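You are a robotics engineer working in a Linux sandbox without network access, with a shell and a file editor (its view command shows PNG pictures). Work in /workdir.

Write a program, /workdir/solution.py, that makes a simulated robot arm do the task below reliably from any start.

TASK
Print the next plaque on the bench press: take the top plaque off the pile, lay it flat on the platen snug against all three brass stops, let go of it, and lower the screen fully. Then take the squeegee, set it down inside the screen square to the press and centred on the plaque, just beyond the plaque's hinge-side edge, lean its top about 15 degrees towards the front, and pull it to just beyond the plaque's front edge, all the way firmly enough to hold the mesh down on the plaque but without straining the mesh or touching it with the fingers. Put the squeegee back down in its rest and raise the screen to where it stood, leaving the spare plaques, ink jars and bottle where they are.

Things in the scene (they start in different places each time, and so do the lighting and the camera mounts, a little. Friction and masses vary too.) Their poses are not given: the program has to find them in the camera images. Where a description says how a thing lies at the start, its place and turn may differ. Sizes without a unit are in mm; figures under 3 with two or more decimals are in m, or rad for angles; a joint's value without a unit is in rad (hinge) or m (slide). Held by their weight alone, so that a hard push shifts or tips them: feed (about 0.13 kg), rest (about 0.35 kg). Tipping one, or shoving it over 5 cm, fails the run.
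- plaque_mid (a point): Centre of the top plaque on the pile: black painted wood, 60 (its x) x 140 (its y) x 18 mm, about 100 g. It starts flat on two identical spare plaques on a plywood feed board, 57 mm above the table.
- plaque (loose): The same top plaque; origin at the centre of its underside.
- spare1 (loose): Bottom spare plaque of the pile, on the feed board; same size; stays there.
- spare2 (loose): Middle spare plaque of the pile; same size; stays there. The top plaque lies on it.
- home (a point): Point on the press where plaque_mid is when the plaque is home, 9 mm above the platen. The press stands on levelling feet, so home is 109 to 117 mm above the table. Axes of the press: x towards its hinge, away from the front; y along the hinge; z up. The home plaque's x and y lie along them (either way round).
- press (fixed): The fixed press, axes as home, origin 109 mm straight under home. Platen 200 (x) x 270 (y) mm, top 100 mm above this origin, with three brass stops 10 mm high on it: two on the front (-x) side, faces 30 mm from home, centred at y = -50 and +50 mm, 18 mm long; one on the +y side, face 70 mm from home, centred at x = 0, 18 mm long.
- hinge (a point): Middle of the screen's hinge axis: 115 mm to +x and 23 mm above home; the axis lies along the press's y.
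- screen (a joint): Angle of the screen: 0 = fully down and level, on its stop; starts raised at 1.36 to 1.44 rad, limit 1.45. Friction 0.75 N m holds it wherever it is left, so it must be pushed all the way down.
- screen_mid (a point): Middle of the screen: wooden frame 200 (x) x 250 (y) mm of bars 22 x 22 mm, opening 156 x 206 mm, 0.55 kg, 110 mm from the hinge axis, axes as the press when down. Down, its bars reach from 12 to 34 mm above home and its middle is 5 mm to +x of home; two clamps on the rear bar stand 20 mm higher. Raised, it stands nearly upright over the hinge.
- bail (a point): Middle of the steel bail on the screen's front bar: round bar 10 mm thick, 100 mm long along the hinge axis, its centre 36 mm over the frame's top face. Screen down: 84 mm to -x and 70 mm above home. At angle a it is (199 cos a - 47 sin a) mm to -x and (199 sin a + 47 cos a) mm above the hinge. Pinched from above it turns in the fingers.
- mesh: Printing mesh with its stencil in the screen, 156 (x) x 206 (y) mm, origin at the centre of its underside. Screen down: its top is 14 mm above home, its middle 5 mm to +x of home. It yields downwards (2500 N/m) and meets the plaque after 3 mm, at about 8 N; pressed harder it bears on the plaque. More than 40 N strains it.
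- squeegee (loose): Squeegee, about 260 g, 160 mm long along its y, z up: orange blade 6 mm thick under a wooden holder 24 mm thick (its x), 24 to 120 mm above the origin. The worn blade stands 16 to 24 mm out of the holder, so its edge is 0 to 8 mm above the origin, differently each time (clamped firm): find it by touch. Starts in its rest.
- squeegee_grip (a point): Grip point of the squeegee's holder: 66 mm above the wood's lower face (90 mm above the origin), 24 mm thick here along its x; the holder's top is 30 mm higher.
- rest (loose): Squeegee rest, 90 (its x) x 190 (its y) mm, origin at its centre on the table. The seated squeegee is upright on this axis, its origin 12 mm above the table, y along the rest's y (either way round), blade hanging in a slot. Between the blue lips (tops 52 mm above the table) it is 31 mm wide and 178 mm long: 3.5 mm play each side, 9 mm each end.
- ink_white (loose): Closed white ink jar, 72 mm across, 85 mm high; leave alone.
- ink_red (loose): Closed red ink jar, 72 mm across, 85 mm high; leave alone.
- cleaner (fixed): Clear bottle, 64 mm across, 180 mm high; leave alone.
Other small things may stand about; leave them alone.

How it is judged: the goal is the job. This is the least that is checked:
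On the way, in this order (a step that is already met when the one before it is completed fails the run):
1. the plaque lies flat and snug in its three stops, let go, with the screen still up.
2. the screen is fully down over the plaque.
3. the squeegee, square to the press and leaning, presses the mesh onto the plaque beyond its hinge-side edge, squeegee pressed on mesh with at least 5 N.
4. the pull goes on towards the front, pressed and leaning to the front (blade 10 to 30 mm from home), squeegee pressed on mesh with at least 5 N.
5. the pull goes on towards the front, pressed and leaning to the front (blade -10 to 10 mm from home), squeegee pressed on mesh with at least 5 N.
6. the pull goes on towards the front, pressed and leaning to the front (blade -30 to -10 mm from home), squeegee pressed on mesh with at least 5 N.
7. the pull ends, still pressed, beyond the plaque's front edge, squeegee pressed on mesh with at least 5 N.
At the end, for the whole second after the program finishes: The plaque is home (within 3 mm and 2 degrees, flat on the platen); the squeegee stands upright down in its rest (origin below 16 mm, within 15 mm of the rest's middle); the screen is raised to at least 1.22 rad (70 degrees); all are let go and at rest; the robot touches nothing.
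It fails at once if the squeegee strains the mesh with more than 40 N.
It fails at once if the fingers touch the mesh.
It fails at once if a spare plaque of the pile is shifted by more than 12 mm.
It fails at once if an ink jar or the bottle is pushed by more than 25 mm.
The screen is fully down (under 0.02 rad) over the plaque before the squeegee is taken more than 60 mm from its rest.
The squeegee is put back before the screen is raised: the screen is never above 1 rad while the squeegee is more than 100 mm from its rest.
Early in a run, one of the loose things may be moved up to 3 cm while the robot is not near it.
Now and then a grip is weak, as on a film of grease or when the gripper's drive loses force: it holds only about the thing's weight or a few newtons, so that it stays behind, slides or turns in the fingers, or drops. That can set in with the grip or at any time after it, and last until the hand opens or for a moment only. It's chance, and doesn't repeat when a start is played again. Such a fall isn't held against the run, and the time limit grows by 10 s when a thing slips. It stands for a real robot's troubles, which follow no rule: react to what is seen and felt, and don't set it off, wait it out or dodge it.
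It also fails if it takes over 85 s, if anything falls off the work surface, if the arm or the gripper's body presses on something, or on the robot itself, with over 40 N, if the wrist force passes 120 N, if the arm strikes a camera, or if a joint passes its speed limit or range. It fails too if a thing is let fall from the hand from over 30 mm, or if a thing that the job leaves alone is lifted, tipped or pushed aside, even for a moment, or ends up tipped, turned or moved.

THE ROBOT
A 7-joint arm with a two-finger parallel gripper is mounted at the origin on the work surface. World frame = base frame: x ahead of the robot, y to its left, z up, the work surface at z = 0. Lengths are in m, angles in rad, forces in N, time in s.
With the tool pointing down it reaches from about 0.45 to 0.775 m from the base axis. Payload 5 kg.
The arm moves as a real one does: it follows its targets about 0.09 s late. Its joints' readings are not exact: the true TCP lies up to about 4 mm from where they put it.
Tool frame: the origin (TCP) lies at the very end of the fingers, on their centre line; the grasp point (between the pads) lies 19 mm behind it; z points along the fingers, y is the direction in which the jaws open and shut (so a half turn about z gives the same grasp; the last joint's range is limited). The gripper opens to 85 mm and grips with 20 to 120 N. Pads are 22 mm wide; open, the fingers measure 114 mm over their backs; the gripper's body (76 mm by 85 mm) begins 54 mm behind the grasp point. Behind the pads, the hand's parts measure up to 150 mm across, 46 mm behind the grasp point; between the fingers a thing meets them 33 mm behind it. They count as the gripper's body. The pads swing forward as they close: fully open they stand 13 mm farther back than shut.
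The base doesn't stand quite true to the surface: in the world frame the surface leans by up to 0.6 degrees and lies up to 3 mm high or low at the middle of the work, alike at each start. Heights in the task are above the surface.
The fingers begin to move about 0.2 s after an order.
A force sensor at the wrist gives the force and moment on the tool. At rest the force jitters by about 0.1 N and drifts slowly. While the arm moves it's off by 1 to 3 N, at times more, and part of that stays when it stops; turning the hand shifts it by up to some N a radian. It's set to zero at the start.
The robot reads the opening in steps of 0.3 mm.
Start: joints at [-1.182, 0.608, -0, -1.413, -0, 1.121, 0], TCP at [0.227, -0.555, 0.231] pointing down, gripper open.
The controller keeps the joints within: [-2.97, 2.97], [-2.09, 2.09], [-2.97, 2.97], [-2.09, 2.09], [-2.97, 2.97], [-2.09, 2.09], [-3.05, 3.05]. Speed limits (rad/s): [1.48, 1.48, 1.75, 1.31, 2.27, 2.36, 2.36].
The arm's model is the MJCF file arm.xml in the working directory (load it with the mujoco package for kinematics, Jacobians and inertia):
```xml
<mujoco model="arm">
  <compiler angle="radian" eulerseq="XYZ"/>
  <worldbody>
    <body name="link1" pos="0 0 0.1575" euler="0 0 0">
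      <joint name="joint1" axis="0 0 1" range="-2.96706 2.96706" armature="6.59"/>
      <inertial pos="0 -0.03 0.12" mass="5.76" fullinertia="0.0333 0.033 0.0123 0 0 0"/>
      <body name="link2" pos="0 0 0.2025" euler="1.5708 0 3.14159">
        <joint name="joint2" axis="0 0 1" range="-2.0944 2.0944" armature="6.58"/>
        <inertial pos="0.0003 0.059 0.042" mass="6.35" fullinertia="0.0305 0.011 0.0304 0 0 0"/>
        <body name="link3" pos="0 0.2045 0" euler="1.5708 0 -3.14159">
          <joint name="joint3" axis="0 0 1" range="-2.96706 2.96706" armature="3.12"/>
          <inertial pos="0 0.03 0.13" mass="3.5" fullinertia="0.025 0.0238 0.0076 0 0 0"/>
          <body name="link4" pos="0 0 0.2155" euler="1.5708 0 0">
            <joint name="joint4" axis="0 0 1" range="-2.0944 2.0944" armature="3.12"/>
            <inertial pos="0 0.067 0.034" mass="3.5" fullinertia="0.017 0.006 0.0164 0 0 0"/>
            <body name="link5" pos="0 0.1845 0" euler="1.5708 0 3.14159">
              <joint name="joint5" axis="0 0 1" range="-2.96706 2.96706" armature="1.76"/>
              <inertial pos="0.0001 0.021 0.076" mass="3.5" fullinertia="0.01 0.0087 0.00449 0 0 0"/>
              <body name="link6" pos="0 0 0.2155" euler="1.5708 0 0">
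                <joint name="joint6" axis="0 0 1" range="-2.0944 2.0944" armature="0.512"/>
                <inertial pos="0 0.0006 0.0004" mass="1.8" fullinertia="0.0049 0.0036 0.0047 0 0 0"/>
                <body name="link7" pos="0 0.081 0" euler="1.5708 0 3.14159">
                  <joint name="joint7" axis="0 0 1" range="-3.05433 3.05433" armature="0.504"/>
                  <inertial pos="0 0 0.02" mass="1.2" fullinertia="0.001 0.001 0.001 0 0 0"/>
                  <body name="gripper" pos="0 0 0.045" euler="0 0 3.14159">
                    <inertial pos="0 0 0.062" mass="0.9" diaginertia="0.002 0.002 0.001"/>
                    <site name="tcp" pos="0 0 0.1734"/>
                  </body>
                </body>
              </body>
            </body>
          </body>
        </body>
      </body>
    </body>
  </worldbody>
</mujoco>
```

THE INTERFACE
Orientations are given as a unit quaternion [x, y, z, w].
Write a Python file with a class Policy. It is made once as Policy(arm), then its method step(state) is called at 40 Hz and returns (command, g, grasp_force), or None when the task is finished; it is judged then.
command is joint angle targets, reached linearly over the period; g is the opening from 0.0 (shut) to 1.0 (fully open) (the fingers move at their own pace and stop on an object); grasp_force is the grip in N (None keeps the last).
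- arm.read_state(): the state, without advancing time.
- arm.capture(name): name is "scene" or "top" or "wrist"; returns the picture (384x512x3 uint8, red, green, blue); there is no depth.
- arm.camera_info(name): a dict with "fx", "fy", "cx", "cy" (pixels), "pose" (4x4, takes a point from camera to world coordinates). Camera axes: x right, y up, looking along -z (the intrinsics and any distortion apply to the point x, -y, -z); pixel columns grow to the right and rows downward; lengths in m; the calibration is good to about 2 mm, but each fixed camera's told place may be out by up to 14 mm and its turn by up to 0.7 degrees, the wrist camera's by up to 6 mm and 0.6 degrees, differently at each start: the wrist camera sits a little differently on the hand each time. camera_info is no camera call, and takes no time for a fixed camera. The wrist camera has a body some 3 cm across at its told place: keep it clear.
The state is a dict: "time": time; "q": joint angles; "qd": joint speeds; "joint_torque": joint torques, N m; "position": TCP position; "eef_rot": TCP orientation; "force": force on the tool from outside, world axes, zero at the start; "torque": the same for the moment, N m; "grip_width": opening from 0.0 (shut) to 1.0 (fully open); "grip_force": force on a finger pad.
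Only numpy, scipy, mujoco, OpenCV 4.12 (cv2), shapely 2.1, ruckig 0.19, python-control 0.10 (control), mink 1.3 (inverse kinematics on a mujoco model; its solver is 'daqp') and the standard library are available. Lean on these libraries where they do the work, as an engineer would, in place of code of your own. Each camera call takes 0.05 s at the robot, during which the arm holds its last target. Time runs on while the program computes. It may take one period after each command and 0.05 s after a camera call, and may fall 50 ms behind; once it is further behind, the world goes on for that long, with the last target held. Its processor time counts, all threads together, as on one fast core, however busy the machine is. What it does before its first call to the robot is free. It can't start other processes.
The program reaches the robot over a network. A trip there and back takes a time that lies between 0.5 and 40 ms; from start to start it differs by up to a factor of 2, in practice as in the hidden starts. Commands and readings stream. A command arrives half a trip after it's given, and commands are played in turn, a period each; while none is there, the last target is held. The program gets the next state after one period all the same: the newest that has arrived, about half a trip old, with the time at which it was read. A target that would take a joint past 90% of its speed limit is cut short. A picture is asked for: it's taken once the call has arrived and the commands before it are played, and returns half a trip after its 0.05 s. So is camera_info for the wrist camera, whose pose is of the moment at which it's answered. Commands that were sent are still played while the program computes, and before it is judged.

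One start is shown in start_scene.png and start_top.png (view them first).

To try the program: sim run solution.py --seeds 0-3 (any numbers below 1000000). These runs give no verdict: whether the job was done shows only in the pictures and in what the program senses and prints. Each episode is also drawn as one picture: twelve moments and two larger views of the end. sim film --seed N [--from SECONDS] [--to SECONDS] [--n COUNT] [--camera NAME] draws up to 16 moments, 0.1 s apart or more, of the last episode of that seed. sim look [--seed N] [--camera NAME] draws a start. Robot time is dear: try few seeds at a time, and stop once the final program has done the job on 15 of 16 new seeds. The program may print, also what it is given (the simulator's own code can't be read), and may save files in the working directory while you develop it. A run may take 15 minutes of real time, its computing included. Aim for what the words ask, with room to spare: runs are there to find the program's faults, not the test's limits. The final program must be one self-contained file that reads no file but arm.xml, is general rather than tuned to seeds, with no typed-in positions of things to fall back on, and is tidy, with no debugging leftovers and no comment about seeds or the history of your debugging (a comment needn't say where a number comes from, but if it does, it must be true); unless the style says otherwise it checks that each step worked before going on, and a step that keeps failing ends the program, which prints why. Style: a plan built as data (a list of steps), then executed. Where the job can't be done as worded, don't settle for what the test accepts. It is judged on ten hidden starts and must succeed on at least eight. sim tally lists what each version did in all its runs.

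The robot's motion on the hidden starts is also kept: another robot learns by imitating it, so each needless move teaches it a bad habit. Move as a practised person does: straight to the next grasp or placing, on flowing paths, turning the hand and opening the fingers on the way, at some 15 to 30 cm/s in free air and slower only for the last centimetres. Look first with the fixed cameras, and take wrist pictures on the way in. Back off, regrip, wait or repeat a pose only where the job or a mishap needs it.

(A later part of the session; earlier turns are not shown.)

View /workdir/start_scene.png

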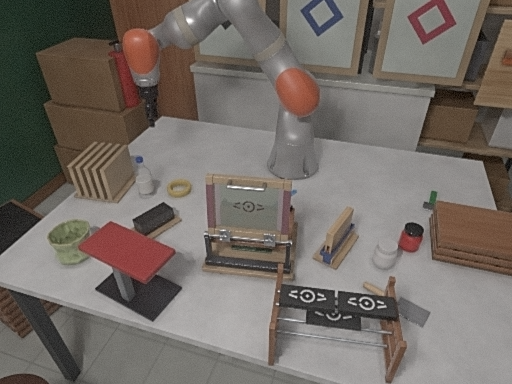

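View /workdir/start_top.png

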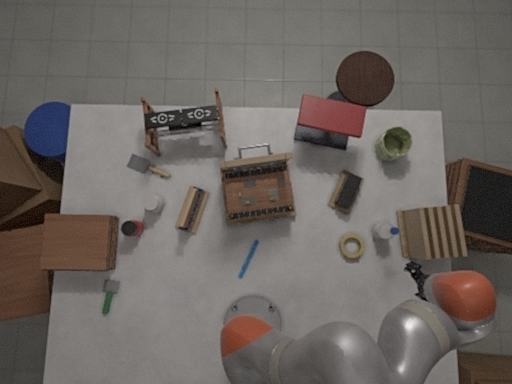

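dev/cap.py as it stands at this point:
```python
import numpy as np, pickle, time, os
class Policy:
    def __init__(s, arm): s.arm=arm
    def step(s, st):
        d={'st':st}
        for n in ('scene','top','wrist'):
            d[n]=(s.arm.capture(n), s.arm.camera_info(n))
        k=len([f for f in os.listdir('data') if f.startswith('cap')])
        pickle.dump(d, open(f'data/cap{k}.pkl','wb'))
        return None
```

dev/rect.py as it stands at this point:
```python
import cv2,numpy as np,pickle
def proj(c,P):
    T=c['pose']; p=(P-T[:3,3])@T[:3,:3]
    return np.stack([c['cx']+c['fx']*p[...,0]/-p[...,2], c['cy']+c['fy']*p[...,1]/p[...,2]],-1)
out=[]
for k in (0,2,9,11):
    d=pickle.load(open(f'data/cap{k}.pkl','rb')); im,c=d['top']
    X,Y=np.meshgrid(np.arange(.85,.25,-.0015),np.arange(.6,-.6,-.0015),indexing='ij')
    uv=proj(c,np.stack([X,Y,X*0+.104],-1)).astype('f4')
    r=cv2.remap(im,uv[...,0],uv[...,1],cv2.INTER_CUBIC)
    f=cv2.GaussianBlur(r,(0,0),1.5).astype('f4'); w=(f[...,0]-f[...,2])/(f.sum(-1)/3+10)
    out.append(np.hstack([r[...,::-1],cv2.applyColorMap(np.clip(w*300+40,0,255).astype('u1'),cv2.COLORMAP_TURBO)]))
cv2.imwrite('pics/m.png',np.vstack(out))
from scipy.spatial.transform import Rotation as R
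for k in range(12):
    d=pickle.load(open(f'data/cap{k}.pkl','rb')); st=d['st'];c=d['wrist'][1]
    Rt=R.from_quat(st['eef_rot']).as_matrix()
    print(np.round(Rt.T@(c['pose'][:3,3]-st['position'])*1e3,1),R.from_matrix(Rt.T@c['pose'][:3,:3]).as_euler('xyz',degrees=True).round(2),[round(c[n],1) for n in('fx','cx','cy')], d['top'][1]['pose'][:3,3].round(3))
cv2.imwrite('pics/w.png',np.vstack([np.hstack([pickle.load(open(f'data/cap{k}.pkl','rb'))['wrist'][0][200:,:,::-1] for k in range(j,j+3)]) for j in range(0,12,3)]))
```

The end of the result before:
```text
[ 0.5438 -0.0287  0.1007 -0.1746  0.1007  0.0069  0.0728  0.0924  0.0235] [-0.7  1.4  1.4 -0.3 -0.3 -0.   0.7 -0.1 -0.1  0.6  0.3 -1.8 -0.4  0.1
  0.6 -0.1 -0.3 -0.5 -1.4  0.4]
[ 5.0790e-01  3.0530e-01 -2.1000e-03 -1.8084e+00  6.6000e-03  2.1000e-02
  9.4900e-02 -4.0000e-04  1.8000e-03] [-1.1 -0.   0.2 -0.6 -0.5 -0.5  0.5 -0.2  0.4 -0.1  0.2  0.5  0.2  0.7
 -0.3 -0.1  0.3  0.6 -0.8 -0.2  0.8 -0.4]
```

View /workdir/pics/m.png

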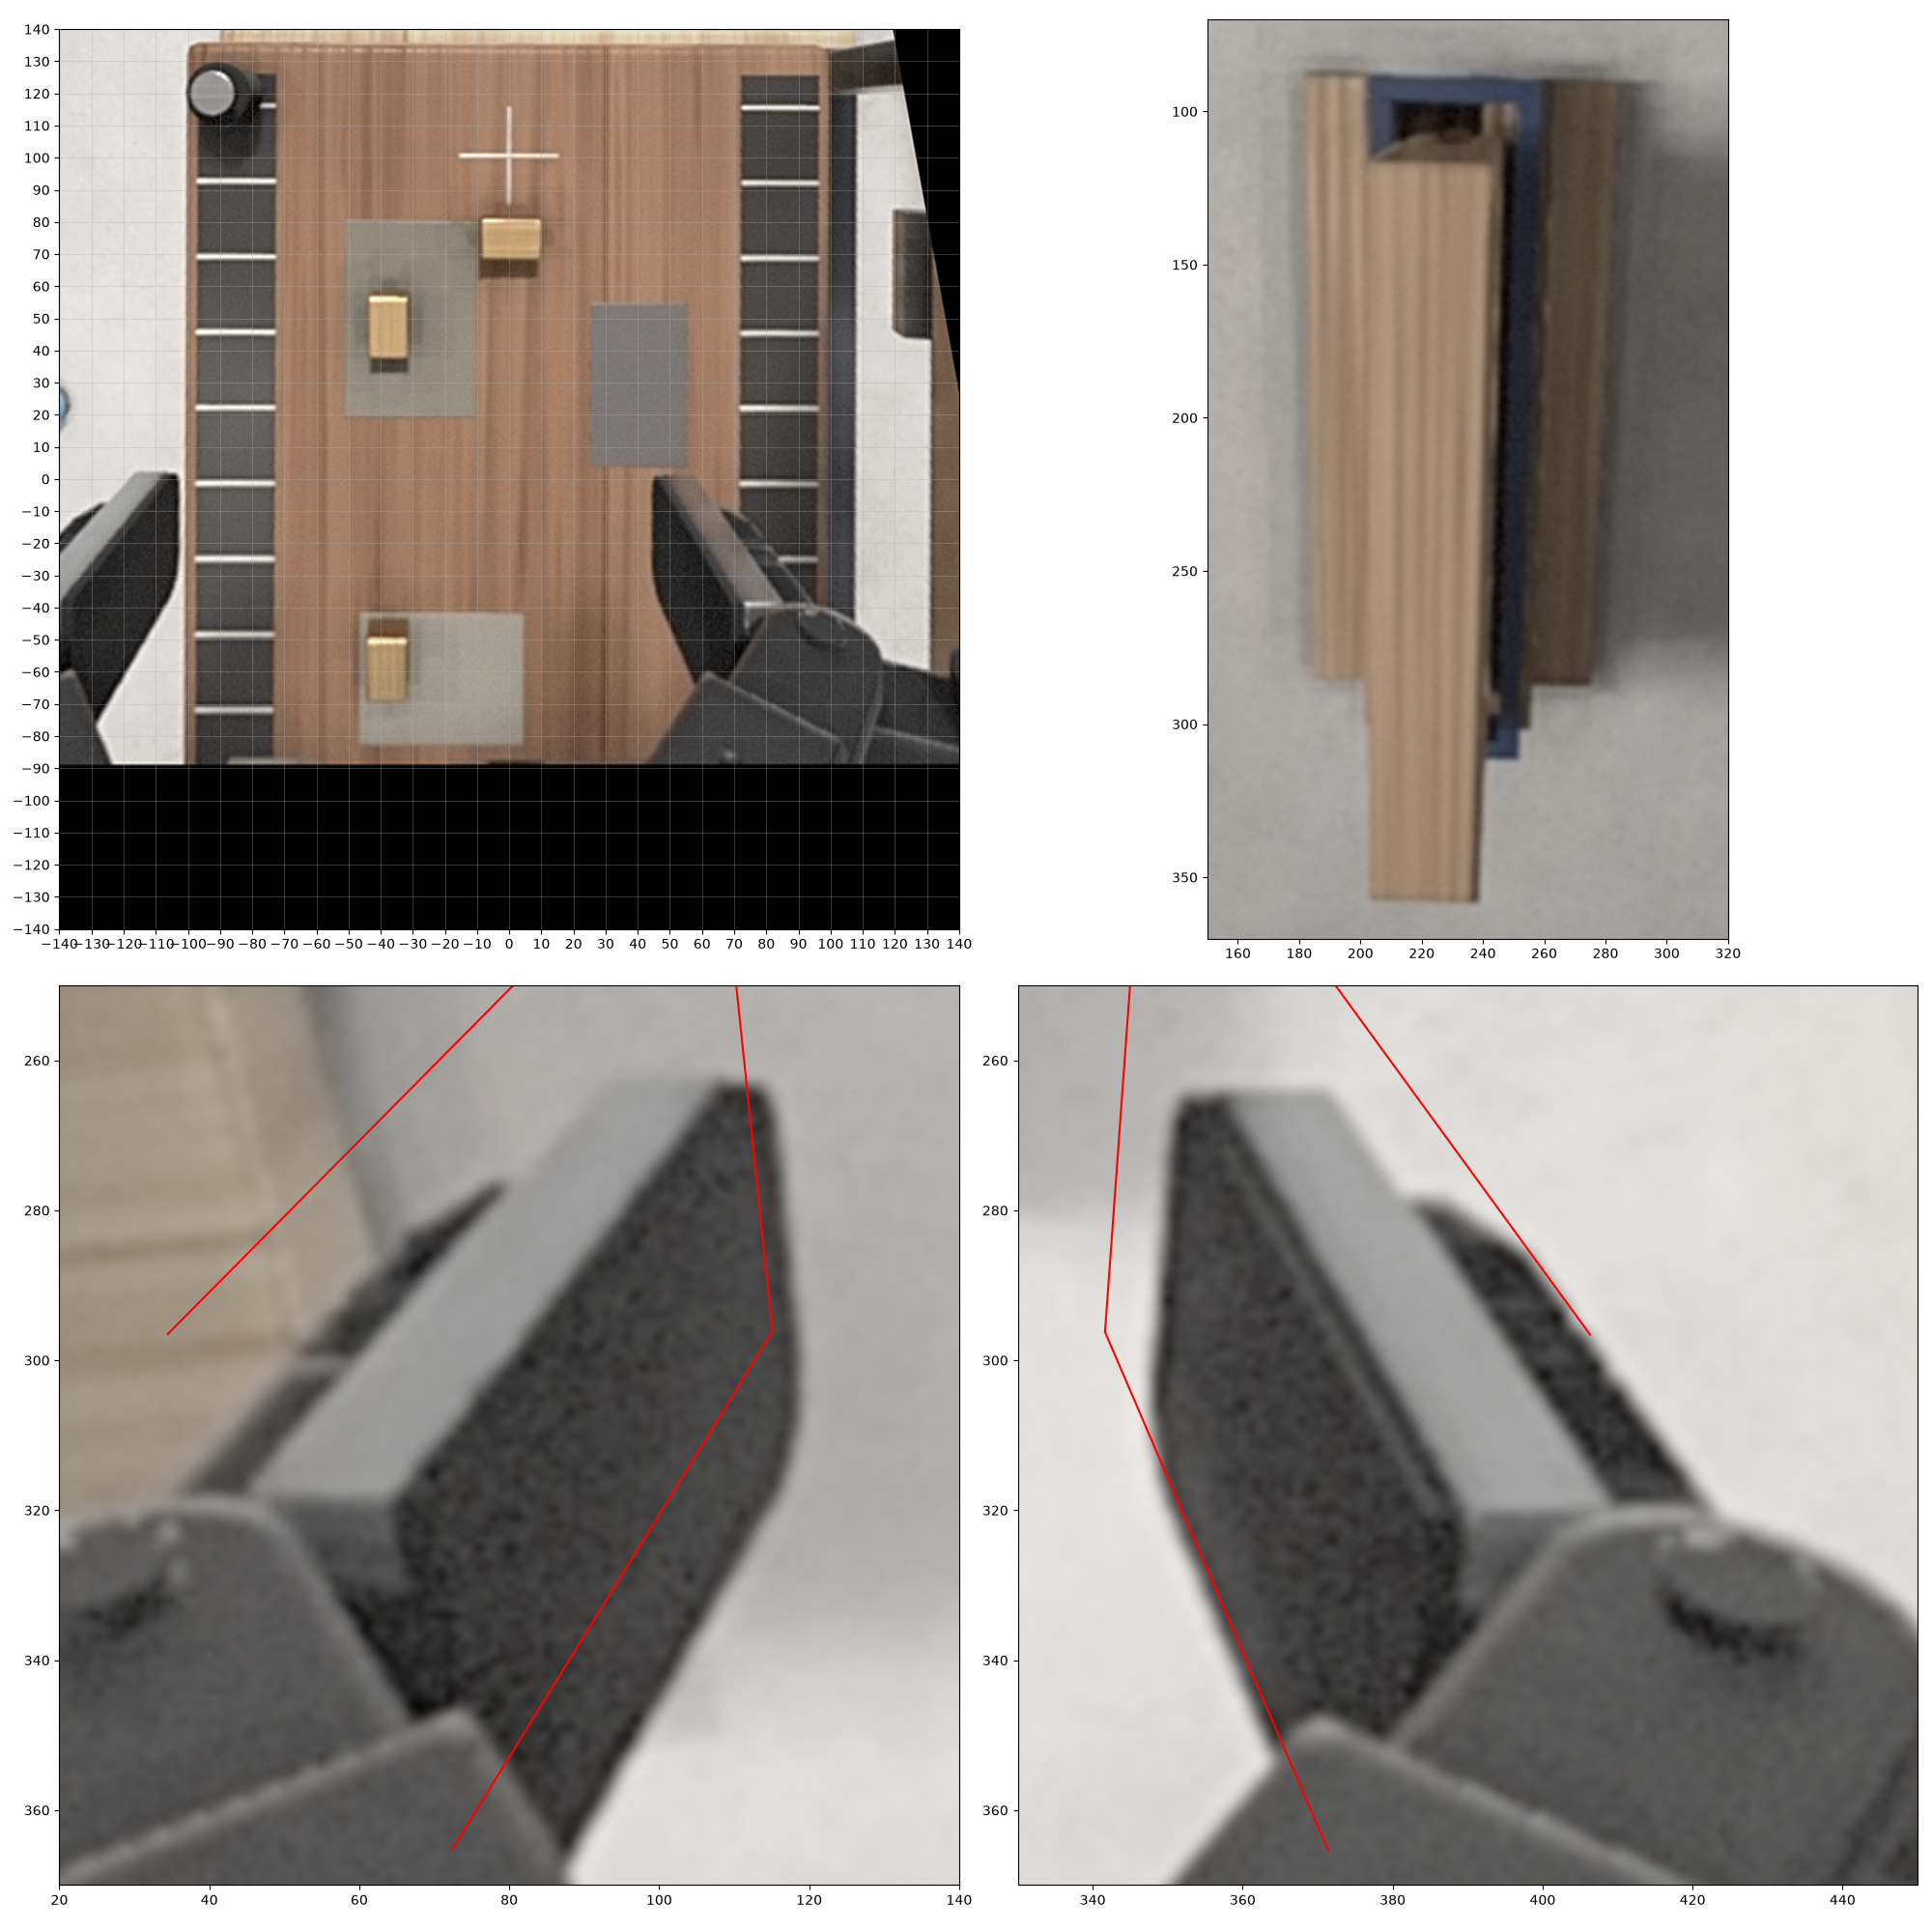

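```bash
cd /workdir; cat > dev/a_head.py <<'E'
"""Screen-print one plaque on the bench press.

The top camera finds the press, the pile and the squeegee rest roughly; the wrist camera,
calibrated on the fingertips, fits edge models to them on the way in; touch does the rest.
The job is the list PLAN at the end of the file. Poses are 4x4 matrices, units m, rad, N, s.
"""
from collections import Counter, namedtuple

import cv2
import mink
import mujoco
import numpy as np
import ruckig
from scipy import fft
from scipy.optimize import least_squares
from scipy.spatial.transform import Rotation
from shapely import LineString, Point, box

cv2.setNumThreads(1)
inv, norm = np.linalg.inv, np.linalg.norm

# The robot.
DT = 0.025
JOINT_SPEED = np.array([1.48, 1.48, 1.75, 1.31, 2.27, 2.36, 2.36])
SHOULDER = np.array([0, 0, 0.36])
HAND_LENGTH = 0.2994                # wrist centre to TCP
JAW_SPAN = 0.085

# The things. The press's frame has its origin at home.
PLAQUE = np.array([0.060, 0.140, 0.018])
PILE_HEIGHT = 0.057                 # of the top plaque's centre
HOME_HEIGHT = 0.113
PLATEN_Z = -0.009
HINGE = (0.115, 0, 0.023)
BAIL = np.array([-0.199, 0, 0.047])  # from the hinge, screen down
BAIL_THICKNESS = 0.010
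SCREEN_UP = 1.40                    # middle of the range in which the screen starts
HOLDER = np.array([0.024, 0.160, 0.096])
HOLDER_TOP = 0.120
SEAT_HEIGHT = 0.012

# The work.
FAST, NEAR, TOUCH = 0.28, 0.12, 0.015
LEAN = np.radians(15)
STROKE = 0.039                      # the blade goes from +STROKE to -STROKE
PRINT_FORCE = 16.0


class Mishap(Exception):
    """A step did not work; `resume` names the step to go on from, if not the same one."""

    def __init__(self, why, resume=None):
        super().__init__(why)
        self.resume = resume


# ---------------------------------------------------------------- geometry

def frame(xyz=(0, 0, 0), rotvec=(0, 0, 0)):
    pose = np.eye(4)
    pose[:3, :3] = cv2.Rodrigues(np.array(rotvec, float))[0]
    pose[:3, 3] = xyz
    return pose


def shift(x=0.0, y=0.0, z=0.0):
    return frame((x, y, z))


def turn(x=0.0, y=0.0, z=0.0):
    return frame(rotvec=(x, y, z))


def apply(pose, points):
    return np.asarray(points) @ pose[:3, :3].T + pose[:3, 3]


def rotvec_of(pose):
    return Rotation.from_matrix(pose[:3, :3]).as_rotvec()


def yaw_of(pose):
    return np.arctan2(pose[1, 0], pose[0, 0])


def levelled(pose):
    return frame(pose[:3, 3], (0, 0, yaw_of(pose)))


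def outward(pose, axis):
    """The pose or its half turn, whichever has the given axis pointing away from the robot."""
    return pose if pose[:2, axis] @ pose[:2, 3] > 0 else pose @ turn(z=np.pi)


def stretch(tool):
    """Distance from shoulder to wrist, which the elbow's range limits to 0.412 .. 0.82."""
    return norm(apply(tool, (0, 0, -HAND_LENGTH)) - SHOULDER)


DOWN = turn(z=np.pi / 2) @ turn(x=np.pi)    # tool over a thing: jaws along its x, camera to its +y


E
cat > dev/b_vision.py <<'E'
# ---------------------------------------------------------------- vision

# Rough looks from above: rectangles (x, y, width, length, warmth, brightness), painted in order.
PRESS_SKETCH = [(0, 0, .25, .34, .2, 0), (0, 0, .20, .27, 1.1, -.35),
                (-.084, 0, .024, .25, .4, -.8), (.084, 0, .024, .25, .4, -.8)]
PILE_SKETCH = [(0, 0, .16, .24, 0, 0), (0, 0, .10, .18, .6, -.2), (0, 0, .06, .14, 0, -.65)]
REST_SKETCH = [(0, 0, .17, .26, 0, 0), (0, 0, .10, .185, .75, -.25)]

# Points on a model's edges, the edges' directions, and whether each is known to be darker on its left.
Edges = namedtuple("Edges", "points tangents dark")


def join(parts):
    return Edges(*map(np.concatenate, zip(*parts)))


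def select(edges, keep):
    return Edges(*(column[keep] for column in edges))


def line(a, b, dark=False, gap=0.006):
    a, b = np.array(a, float), np.array(b, float)
    count = max(3, round(norm(b - a) / gap))
    share = (np.arange(count)[:, None] + 1) / (count + 1)
    return Edges(a + share * (b - a), np.tile((b - a) / norm(b - a), (count, 1)), np.full(count, dark))


def outline(centre, width, length, dark=False, gaps=(0.004, 0.008)):
    corners = np.array([(-1, -1, 0), (1, -1, 0), (1, 1, 0), (-1, 1, 0)]) * (width / 2, length / 2, 0) + centre
    return join([line(corners[i], corners[(i + 1) % 4], dark, gaps[i % 2]) for i in range(4)])


def unhidden(edges, eye, centre, size):
    """The edge points that an upright box does not hide from the eye."""
    rays = eye - edges.points + 1e-12
    low, high = ((centre + side * np.array(size) / 2 - edges.points) / rays for side in (-1, 1))
    enter, leave = np.minimum(low, high).max(1), np.maximum(low, high).min(1)
    return select(edges, (enter > leave) | (leave < 0.01))


def platen_edges():
    parts = [outline((0, 0, PLATEN_Z), 0.200, 0.270, gaps=(0.005, 0.025))]
    for x in (-0.084, 0.084):
        parts.append(outline((x, 0, PLATEN_Z), 0.024, 0.250, True, (0.005, 0.0105)))
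        for y in np.arange(-4, 5) * 0.0233:
            for side in (-1, 1):
                rim = y + side * 0.0009
                parts.append(line((x - side * 0.012, rim, PLATEN_Z), (x + side * 0.012, rim, PLATEN_Z), True, 0.008))
    return join(parts)


def fingertip_edges():
    """Outline of the open pads in the tool's frame."""
    parts = []
    for a, b in [((-.007, .0425, -.013), (.008, .0425, -.013)),
                 ((-.0105, .0425, -.036), (-.0105, .0425, -.017)),
                 ((.0105, .0430, -.013), (.0105, .0495, -.013))]:
        mirror = np.array([1, -1, 1])
        parts += [line(b, a, True, 0.001), line(a * mirror, b * mirror, True, 0.001)]
    return join(parts)


PLATEN_EDGES = platen_edges()
PLAQUE_EDGES = outline((0, 0, PLAQUE[2] / 2), *PLAQUE[:2], dark=True)
HOLDER_EDGES = outline((0, 0, HOLDER_TOP), *HOLDER[:2], gaps=(0.002, 0.006))


def rest_edges(eye):
    """Base and lips of the rest, as far as the seated squeegee leaves them in view."""
    base = unhidden(outline((0, 0, 0.008), 0.090, 0.190), eye, (0, 0, 0.026), (0.045, 0.192, 0.052))
    both = join([base, outline((0, 0, 0.052), 0.043, 0.190)])
    return unhidden(both, eye, (0, 0, SEAT_HEIGHT + HOLDER_TOP - HOLDER[2] / 2), HOLDER + 0.002)


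def screen_edges(eye):
    """Outlines of the bail and of the frame's front bar in the screen's frame (origin on the hinge)."""
    across = np.cross((0, 1, 0), eye - BAIL)
    rims = [BAIL + side * across / norm(across) * BAIL_THICKNESS / 2 for side in (-1, 1)]
    corners = sorted((np.array([x, 0, z]) for x in (-0.210, -0.188) for z in (-0.011, 0.011)),
                     key=lambda corner: (corner - eye) @ across / norm((corner - eye)[::2]))
    return join([line(p - (0, half, 0), p + (0, half, 0), gap=0.004)
                 for p, half in zip(rims + corners[::3], (0.04, 0.04, 0.10, 0.10))])


class Picture:
    """A camera picture with its calibration, in which things can be located."""

    def __init__(self, image, info, pose):
        self.image, self.pose = image.astype(np.float32), pose
        self.focal = np.array([-info["fx"], info["fy"]])
        self.centre = np.array([info["cx"], info["cy"]])
        self.clear = np.pad(np.ones(np.subtract(image.shape[:2], 6), np.uint8), 3)
        self.channels = cv2.transform(self.image, np.array([[1 / 3, 1 / 3, 1 / 3], [1, 0, -1]]))
        self.slopes = {}

    def project(self, points):
        local = (points - self.pose[:3, 3]) @ self.pose[:3, :3]
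        return self.centre + self.focal * local[..., :2] / local[..., 2:]

    def eye_in(self, pose):
        return (inv(pose) @ self.pose)[:3, 3]

    @staticmethod
    def sample(image, pixels):
        return cv2.remap(image, pixels.astype(np.float32), None, cv2.INTER_LINEAR)

    def ignore(self, pose, size):
        """Leave out the part of the picture that a box covers."""
        corners = (np.array(list(np.ndindex(2, 2, 2))) - 0.5) * size
        hull = cv2.convexHull(self.project(apply(pose, corners)).astype(np.int32))
        cv2.fillConvexPoly(self.clear, hull, 0)

    def spot(self, sketch, height, taken=(), cell=0.006):
        """Pose and score (up to 1) of a sketch's best match in reach, away from (pose, radius) in `taken`."""
        x, y = np.meshgrid(np.arange(160) * cell, (np.arange(256) - 128) * cell, indexing="ij")
        grey, red = np.moveaxis(self.sample(self.channels, self.project(np.dstack([x, y, 0 * x + height]))), 2, 0)
        plan = np.array([2 * red / (grey + 10), 0.7 * np.log(grey + 10)])
        allowed = (np.hypot(x, y) > 0.3) & (np.hypot(x, y) < 0.72) & (x > 0.15)
        plan -= np.median(plan[:, allowed], axis=1)[:, None, None]
        for pose, radius in taken:
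            allowed &= np.hypot(x - pose[0, 3], y - pose[1, 3]) > radius
        spectra = fft.rfft2(np.array([*plan, (plan ** 2).sum(0)]))
        dx, dy = (fft.fftfreq(n, 1 / (n * cell)).astype(np.float32) for n in x.shape)
        best = (-1, None)
        for yaw in np.radians(np.arange(0, 180, 5, dtype=np.float32)):
            u = dx[:, None] * np.cos(yaw) + dy * np.sin(yaw)
            v = dy * np.cos(yaw) - dx[:, None] * np.sin(yaw)
            stamp = np.zeros((3, *x.shape), np.float32)
            for cx, cy, width, length, *colour in sketch:
                stamp[:, (abs(u - cx) < width / 2) & (abs(v - cy) < length / 2)] = np.c_[[*colour, 1]]
            product = spectra * fft.rfft2(stamp).conj()
            match, energy = fft.irfft2(np.array([product[0] + product[1], product[2]]))
            score = allowed * 2 * match / (energy + (stamp[:2] ** 2).sum())
            i = score.argmax()
            if score.flat[i] > best[0]:
                best = score.flat[i], frame((x.flat[i], y.flat[i], height), (0, 0, yaw))
        return best[::-1]

    def contrast(self, pixels, normals, dark, blur):
        """Relative contrast across edges at pixels shaped (trial, edge point, 2)."""
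        if blur not in self.slopes:
            smooth = cv2.GaussianBlur(self.channels, (0, 0), blur)
            gain = self.clear * np.float32(0.3 * np.hypot(blur, 1)) / (cv2.blur(smooth[..., 0], (25, 25)) + 10)
            slopes = cv2.merge([cv2.Sobel(smooth, -1, 1, 0), cv2.Sobel(smooth, -1, 0, 1)])
            self.slopes[blur] = slopes * gain[..., None]
        slope = self.sample(self.slopes[blur], pixels)
        nx, ny = normals.T.astype(np.float32)
        grey, red = (slope[..., i] * nx + slope[..., i + 2] * ny for i in (0, 1))
        return np.where(dark, np.maximum(grey, 0), np.sqrt(grey ** 2 + 2 * red ** 2))

    def trace(self, edges, pose):
        """Pixels of a model's edge points, and the normals to the right of the edges."""
        pixels = self.project(apply(pose, edges.points))
        along = self.project(apply(pose, edges.points + 1e-4 * edges.tangents)) - pixels
        return pixels, along[:, ::-1] * (-1, 1) / norm(along, axis=1, keepdims=True)

    def search(self, edges, poses, reach=0.0, step=0.003):
        """The best fitting of the poses, each also tried shifted along its x and y by up to `reach`."""
        ticks = np.arange(-reach, reach + step / 2, step)
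        offsets = np.stack(np.meshgrid(ticks, ticks, 0), -1).reshape(-1, 3)
        best = (-1, None)
        for pose in poses:
            pixels = self.project(apply(pose, edges.points) + (offsets @ pose[:3, :3].T)[:, None])
            contrast = self.contrast(pixels, self.trace(edges, pose)[1], edges.dark, 2.2)
            score = (contrast / (contrast + 0.3)).mean(1)
            if score.max() > best[0]:
                best = score.max(), pose @ shift(*offsets[score.argmax()])
        return best[1]

    def fit(self, edges, guess, spread):
        """Fit a model to the nearest edges. `spread` is how far each of the pose's six coordinates
        may be out (0: not at all). Returns the pose and the share of edge points that agree."""
        spread = np.array(spread, float)
        basis = np.diag(spread)[spread > 0]
        change = np.zeros(len(basis))

        def posed(change):
            return guess @ frame(*(change @ basis).reshape(2, 3))

        def misses(change):
            return ((self.project(apply(posed(change), edges.points)) - found) * normals).sum(1)

        for radius in (7, 4, 2.5):
            pixels, normals = self.trace(edges, posed(change))
            steps = np.arange(-radius, radius + 0.1, 0.25)[:, None]
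            contrast = self.contrast(pixels + steps[..., None] * normals, normals, edges.dark, 0.7)
            peak = steps[(contrast * np.exp(-0.5 * (steps / radius) ** 2)).argmax(0), 0]
            weight = contrast ** 4 * (abs(steps - peak) <= 1.5) + 1e-12
            found = pixels + normals * ((weight * steps).sum(0) / weight.sum(0))[:, None]
            in_view = self.sample(self.clear, pixels + steps[[0, -1], None] * normals).all(0)
            usable = in_view & (contrast.max(0) > 0.06)
            change = least_squares(lambda c: np.r_[misses(c)[usable], c], change,
                                   loss="cauchy", f_scale=radius / 4, max_nfev=6).x
        return posed(change), (usable & (abs(misses(change)) < 1.2)).sum() / max(in_view.sum(), 20)

    def locate(self, edges, guess, reach, swing, spread):
        """Search within `reach` and a turn of `swing` about a guess, then fit."""
        turns = np.linspace(-swing, swing, 1 + 2 * round(swing / 0.05))
        return self.fit(edges, self.search(edges, [guess @ turn(z=a) for a in turns], reach), spread)


E
cat dev/a_head.py dev/b_vision.py > dev/vis.py
cat > dev/t1.py <<'E'
import sys,pickle,glob,time; sys.path.insert(0,'dev')
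from vis import *
def draw(p,items,s=2):
    im=cv2.resize(p.image[...,::-1].astype('u1'),None,fx=s,fy=s,interpolation=2)
    for e,pose in items:
        for u in p.trace(e,pose)[0]: cv2.circle(im,tuple(int(v) for v in ((u+.5)*s-.5)*16),20,(0,255,0),-1,cv2.LINE_AA,4)
    return im
def calib(im,c,st):
    T=frame(st['position'],Rotation.from_quat(st['eef_rot']).as_rotvec()); m=inv(T)@c['pose']
    p=Picture(im,c,m); e=fingertip_edges()
    h,q=p.fit(e,p.search(e,[shift(z=z) for z in(-.005,0,.005)],.011,.001),[.005,.005,.005,0,0,.01])
    return inv(h)@m,h,q,draw(p,[(e,h)])
if __name__=='__main__':
  L=[];ims=[]
  for f in [f'data/cap{k}.pkl' for k in range(12)]+sorted(glob.glob('data/looks/*.pkl')):
    d=pickle.load(open(f,'rb')); im,c=d['top']; t=time.time(); p=Picture(im,c,c['pose'])
    a,sa=p.spot(PRESS_SKETCH,.104); b,sb=p.spot(PILE_SKETCH,.066,[(a,.17)]); r,sr=p.spot(REST_SKETCH,.06,[(a,.17),(b,.12)])
    _,s2=p.spot(PILE_SKETCH,.066,[(a,.17),(b,.1)]);_,s3=p.spot(REST_SKETCH,.06,[(a,.17),(b,.12),(r,.1)])
    print(f,np.round([sa,sb,s2,sr,s3,time.time()-t],2)); L.append((f,a,b,r))
    ims.append(draw(p,[(outline((0,0,0),.2,.27,gaps=(.03,.03)),a),(outline((0,0,0),.06,.14,gaps=(.03,.03)),b),(outline((0,0,0),.09,.19,gaps=(.03,.03)),r)],1)[110:300,110:420])
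  pickle.dump(L,open('data/layouts.pkl','wb')); ims.append(ims[0])
  cv2.imwrite('pics/m.png',np.vstack([np.hstack(ims[i:i+6]) for i in range(0,72,6)]))
  ims=[]
  for k in range(12):
    d=pickle.load(open(f'data/cap{k}.pkl','rb'));t=time.time(); m,h,q,im=calib(*d['wrist'],d['st']); print((h[:3,3]*1e3).round(1),np.degrees(yaw_of(h)).round(2),q,time.time()-t); ims.append(im[450:,100:900])
  cv2.imwrite('pics/w.png',np.vstack([np.hstack(ims[i:i+2]) for i in range(0,8,2)]))
E
python dev/t1.py
```

View /workdir/pics/m.png

View /workdir/pics/w.png

```text
data/cap0.pkl [0.86 0.82 0.64 0.74 0.72 0.22]
data/cap1.pkl [0.87 0.83 0.65 0.79 0.69 0.18]
data/cap2.pkl [0.88 0.84 0.66 0.82 0.71 0.18]
data/cap3.pkl [0.81 0.81 0.54 0.74 0.73 0.18]
data/cap4.pkl [0.86 0.82 0.63 0.77 0.72 0.19]
data/cap5.pkl [0.85 0.71 0.6  0.74 0.7  0.19]
data/cap6.pkl [0.83 0.78 0.64 0.77 0.76 0.19]
data/cap7.pkl [0.81 0.84 0.64 0.77 0.7  0.18]
data/cap8.pkl [0.85 0.82 0.64 0.79 0.78 0.18]
data/cap9.pkl [0.85 0.7  0.6  0.77 0.73 0.2 ]
data/cap10.pkl [0.82 0.77 0.61 0.73 0.69 0.21]
data/cap11.pkl [0.88 0.77 0.58 0.78 0.75 0.2 ]
data/looks/12.pkl [0.89 0.8  0.62 0.76 0.71 0.21]
data/looks/13.pkl [0.82 0.83 0.67 0.75 0.72 0.21]
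data/looks/14.pkl [0.84 0.76 0.61 0.73 0.7  0.21]
data/looks/15.pkl [0.8  0.79 0.71 0.71 0.7  0.2 ]
data/looks/16.pkl [0.88 0.81 0.6  0.78 0.73 0.2 ]
data/looks/17.pkl [0.81 0.67 0.62 0.79 0.71 0.2 ]
data/looks/18.pkl [0.82 0.78 0.67 0.75 0.71 0.2 ]
data/looks/19.pkl [0.81 0.78 0.67 0.75 0.74 0.21]
data/looks/20.pkl [0.85 0.83 0.65 0.77 0.69 0.2 ]
data/looks/21.pkl [0.78 0.73 0.63 0.72 0.71 0.19]
data/looks/22.pkl [0.84 0.79 0.56 0.71 0.7  0.2 ]
data/looks/23.pkl [0.83 0.79 0.63 0.72 0.71 0.19]
data/looks/24.pkl [0.82 0.8  0.68 0.73 0.72 0.2 ]
data/looks/26.pkl [0.86 0.81 0.71 0.78 0.74 0.21]
data/looks/27.pkl [0.88 0.84 0.68 0.76 0.71 0.22]
data/looks/28.pkl [0.85 0.75 0.62 0.73 0.69 0.21]
data/looks/29.pkl [0.88 0.82 0.66 0.77 0.7  0.18]
data/looks/30.pkl [0.87 0.82 0.64 0.73 0.71 0.17]
data/looks/31.pkl [0.85 0.82 0.58 0.76 0.75 0.18]
data/looks/32.pkl [0.89 0.77 0.62 0.74 0.74 0.2 ]
data/looks/33.pkl [0.86 0.81 0.61 0.71 0.7  0.2 ]
data/looks/34.pkl [0.83 0.79 0.65 0.73 0.69 0.2 ]
data/looks/35.pkl [0.82 0.76 0.7  0.76 0.72 0.19]
data/looks/36.pkl [0.84 0.78 0.66 0.76 0.68 0.21]
data/looks/37.pkl [0.87 0.8  0.68 0.73 0.7  0.21]
data/looks/38.pkl [0.84 0.77 0.65 0.72 0.71 0.2 ]
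data/looks/39.pkl [0.85 0.81 0.68 0.7  0.67 0.2 ]
data/looks/40.pkl [0.82 0.72 0.58 0.75 0.71 0.21]
data/looks/41.pkl [0.83 0.8  0.58 0.75 0.7  0.22]
data/looks/42.pkl [0.78 0.72 0.6  0.75 0.73 0.19]
data/looks/43.pkl [0.87 0.81 0.65 0.79 0.71 0.21]
data/looks/44.pkl [0.86 0.81 0.66 0.77 0.73 0.19]
data/looks/45.pkl [0.84 0.76 0.6  0.8  0.72 0.18]
data/looks/46.pkl [0.81 0.8  0.55 0.74 0.73 0.16]
data/looks/47.pkl [0.85 0.78 0.59 0.8  0.71 0.19]
data/looks/48.pkl [0.86 0.77 0.6  0.73 0.71 0.2 ]
data/looks/49.pkl [0.81 0.8  0.67 0.73 0.72 0.2 ]
data/looks/50.pkl [0.85 0.82 0.56 0.75 0.72 0.18]
data/looks/51.pkl [0.85 0.75 0.61 0.76 0.72 0.2 ]
data/looks/52.pkl [0.89 0.76 0.59 0.79 0.72 0.19]
data/looks/53.pkl [0.84 0.83 0.66 0.73 0.71 0.2 ]
data/looks/54.pkl [0.82 0.73 0.7  0.73 0.67 0.19]
data/looks/55.pkl [0.85 0.78 0.61 0.75 0.72 0.22]
data/looks/56.pkl [0.86 0.82 0.62 0.79 0.73 0.22]
data/looks/57.pkl [0.89 0.77 0.58 0.73 0.7  0.2 ]
data/looks/58.pkl [0.82 0.72 0.71 0.74 0.74 0.24]
data/looks/59.pkl [0.84 0.76 0.65 0.74 0.7  0.22]
data/looks/60.pkl [0.77 0.72 0.64 0.76 0.72 0.25]
data/looks/61.pkl [0.83 0.78 0.61 0.74 0.7  0.26]
data/looks/62.pkl [0.88 0.8  0.69 0.77 0.74 0.22]
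data/looks/63.pkl [0.82 0.77 0.58 0.71 0.69 0.22]
data/looks/64.pkl [0.87 0.79 0.58 0.75 0.72 0.21]
data/looks/65.pkl [0.84 0.83 0.66 0.72 0.71 0.18]
data/looks/66.pkl [0.86 0.8  0.72 0.72 0.72 0.19]
data/looks/67.pkl [0.86 0.83 0.61 0.76 0.73 0.21]
data/looks/68.pkl [0.8  0.6  0.57 0.75 0.71 0.2 ]
data/looks/69.pkl [0.8  0.73 0.68 0.75 0.7  0.2 ]
data/looks/70.pkl [0.8  0.67 0.58 0.74 0.73 0.2 ]
data/looks/71.pkl [0.73 0.7  0.57 0.73 0.69 0.2 ]
[-4.8  2.7 -4.5] -0.58 0.8292682926829268 0.04610443115234375
[-3.8 -3.  -3.7] -0.22 0.8048780487804879 0.0331721305847168
[-5.9  1.9 -2. ] 0.42 0.8292682926829268 0.030516862869262695
[-1.2  1.1 -5.2] -0.3 0.8292682926829268 0.03325533866882324
[-1.  1.  2.] 0.05 0.8902439024390244 0.0322115421295166
[ 2.5  2.4 -0. ] 0.28 0.7926829268292683 0.0292508602142334
[-1.5  2.9 -7.1] -0.18 0.8292682926829268 0.02660655975341797
[-1.9 -0.7 -4.1] -0.15 0.7926829268292683 0.027740955352783203
[-3.  -0.9 -4. ] 0.55 0.8048780487804879 0.02824854850769043
[-1.6  3.5 -4.2] 0.05 0.8292682926829268 0.027351856231689453
[-5.4 -2.7 -0.2] 0.17 0.7560975609756098 0.026891708374023438
[-6.4  2.8 -0.6] 0.51 0.8170731707317073 0.03232073783874512
```

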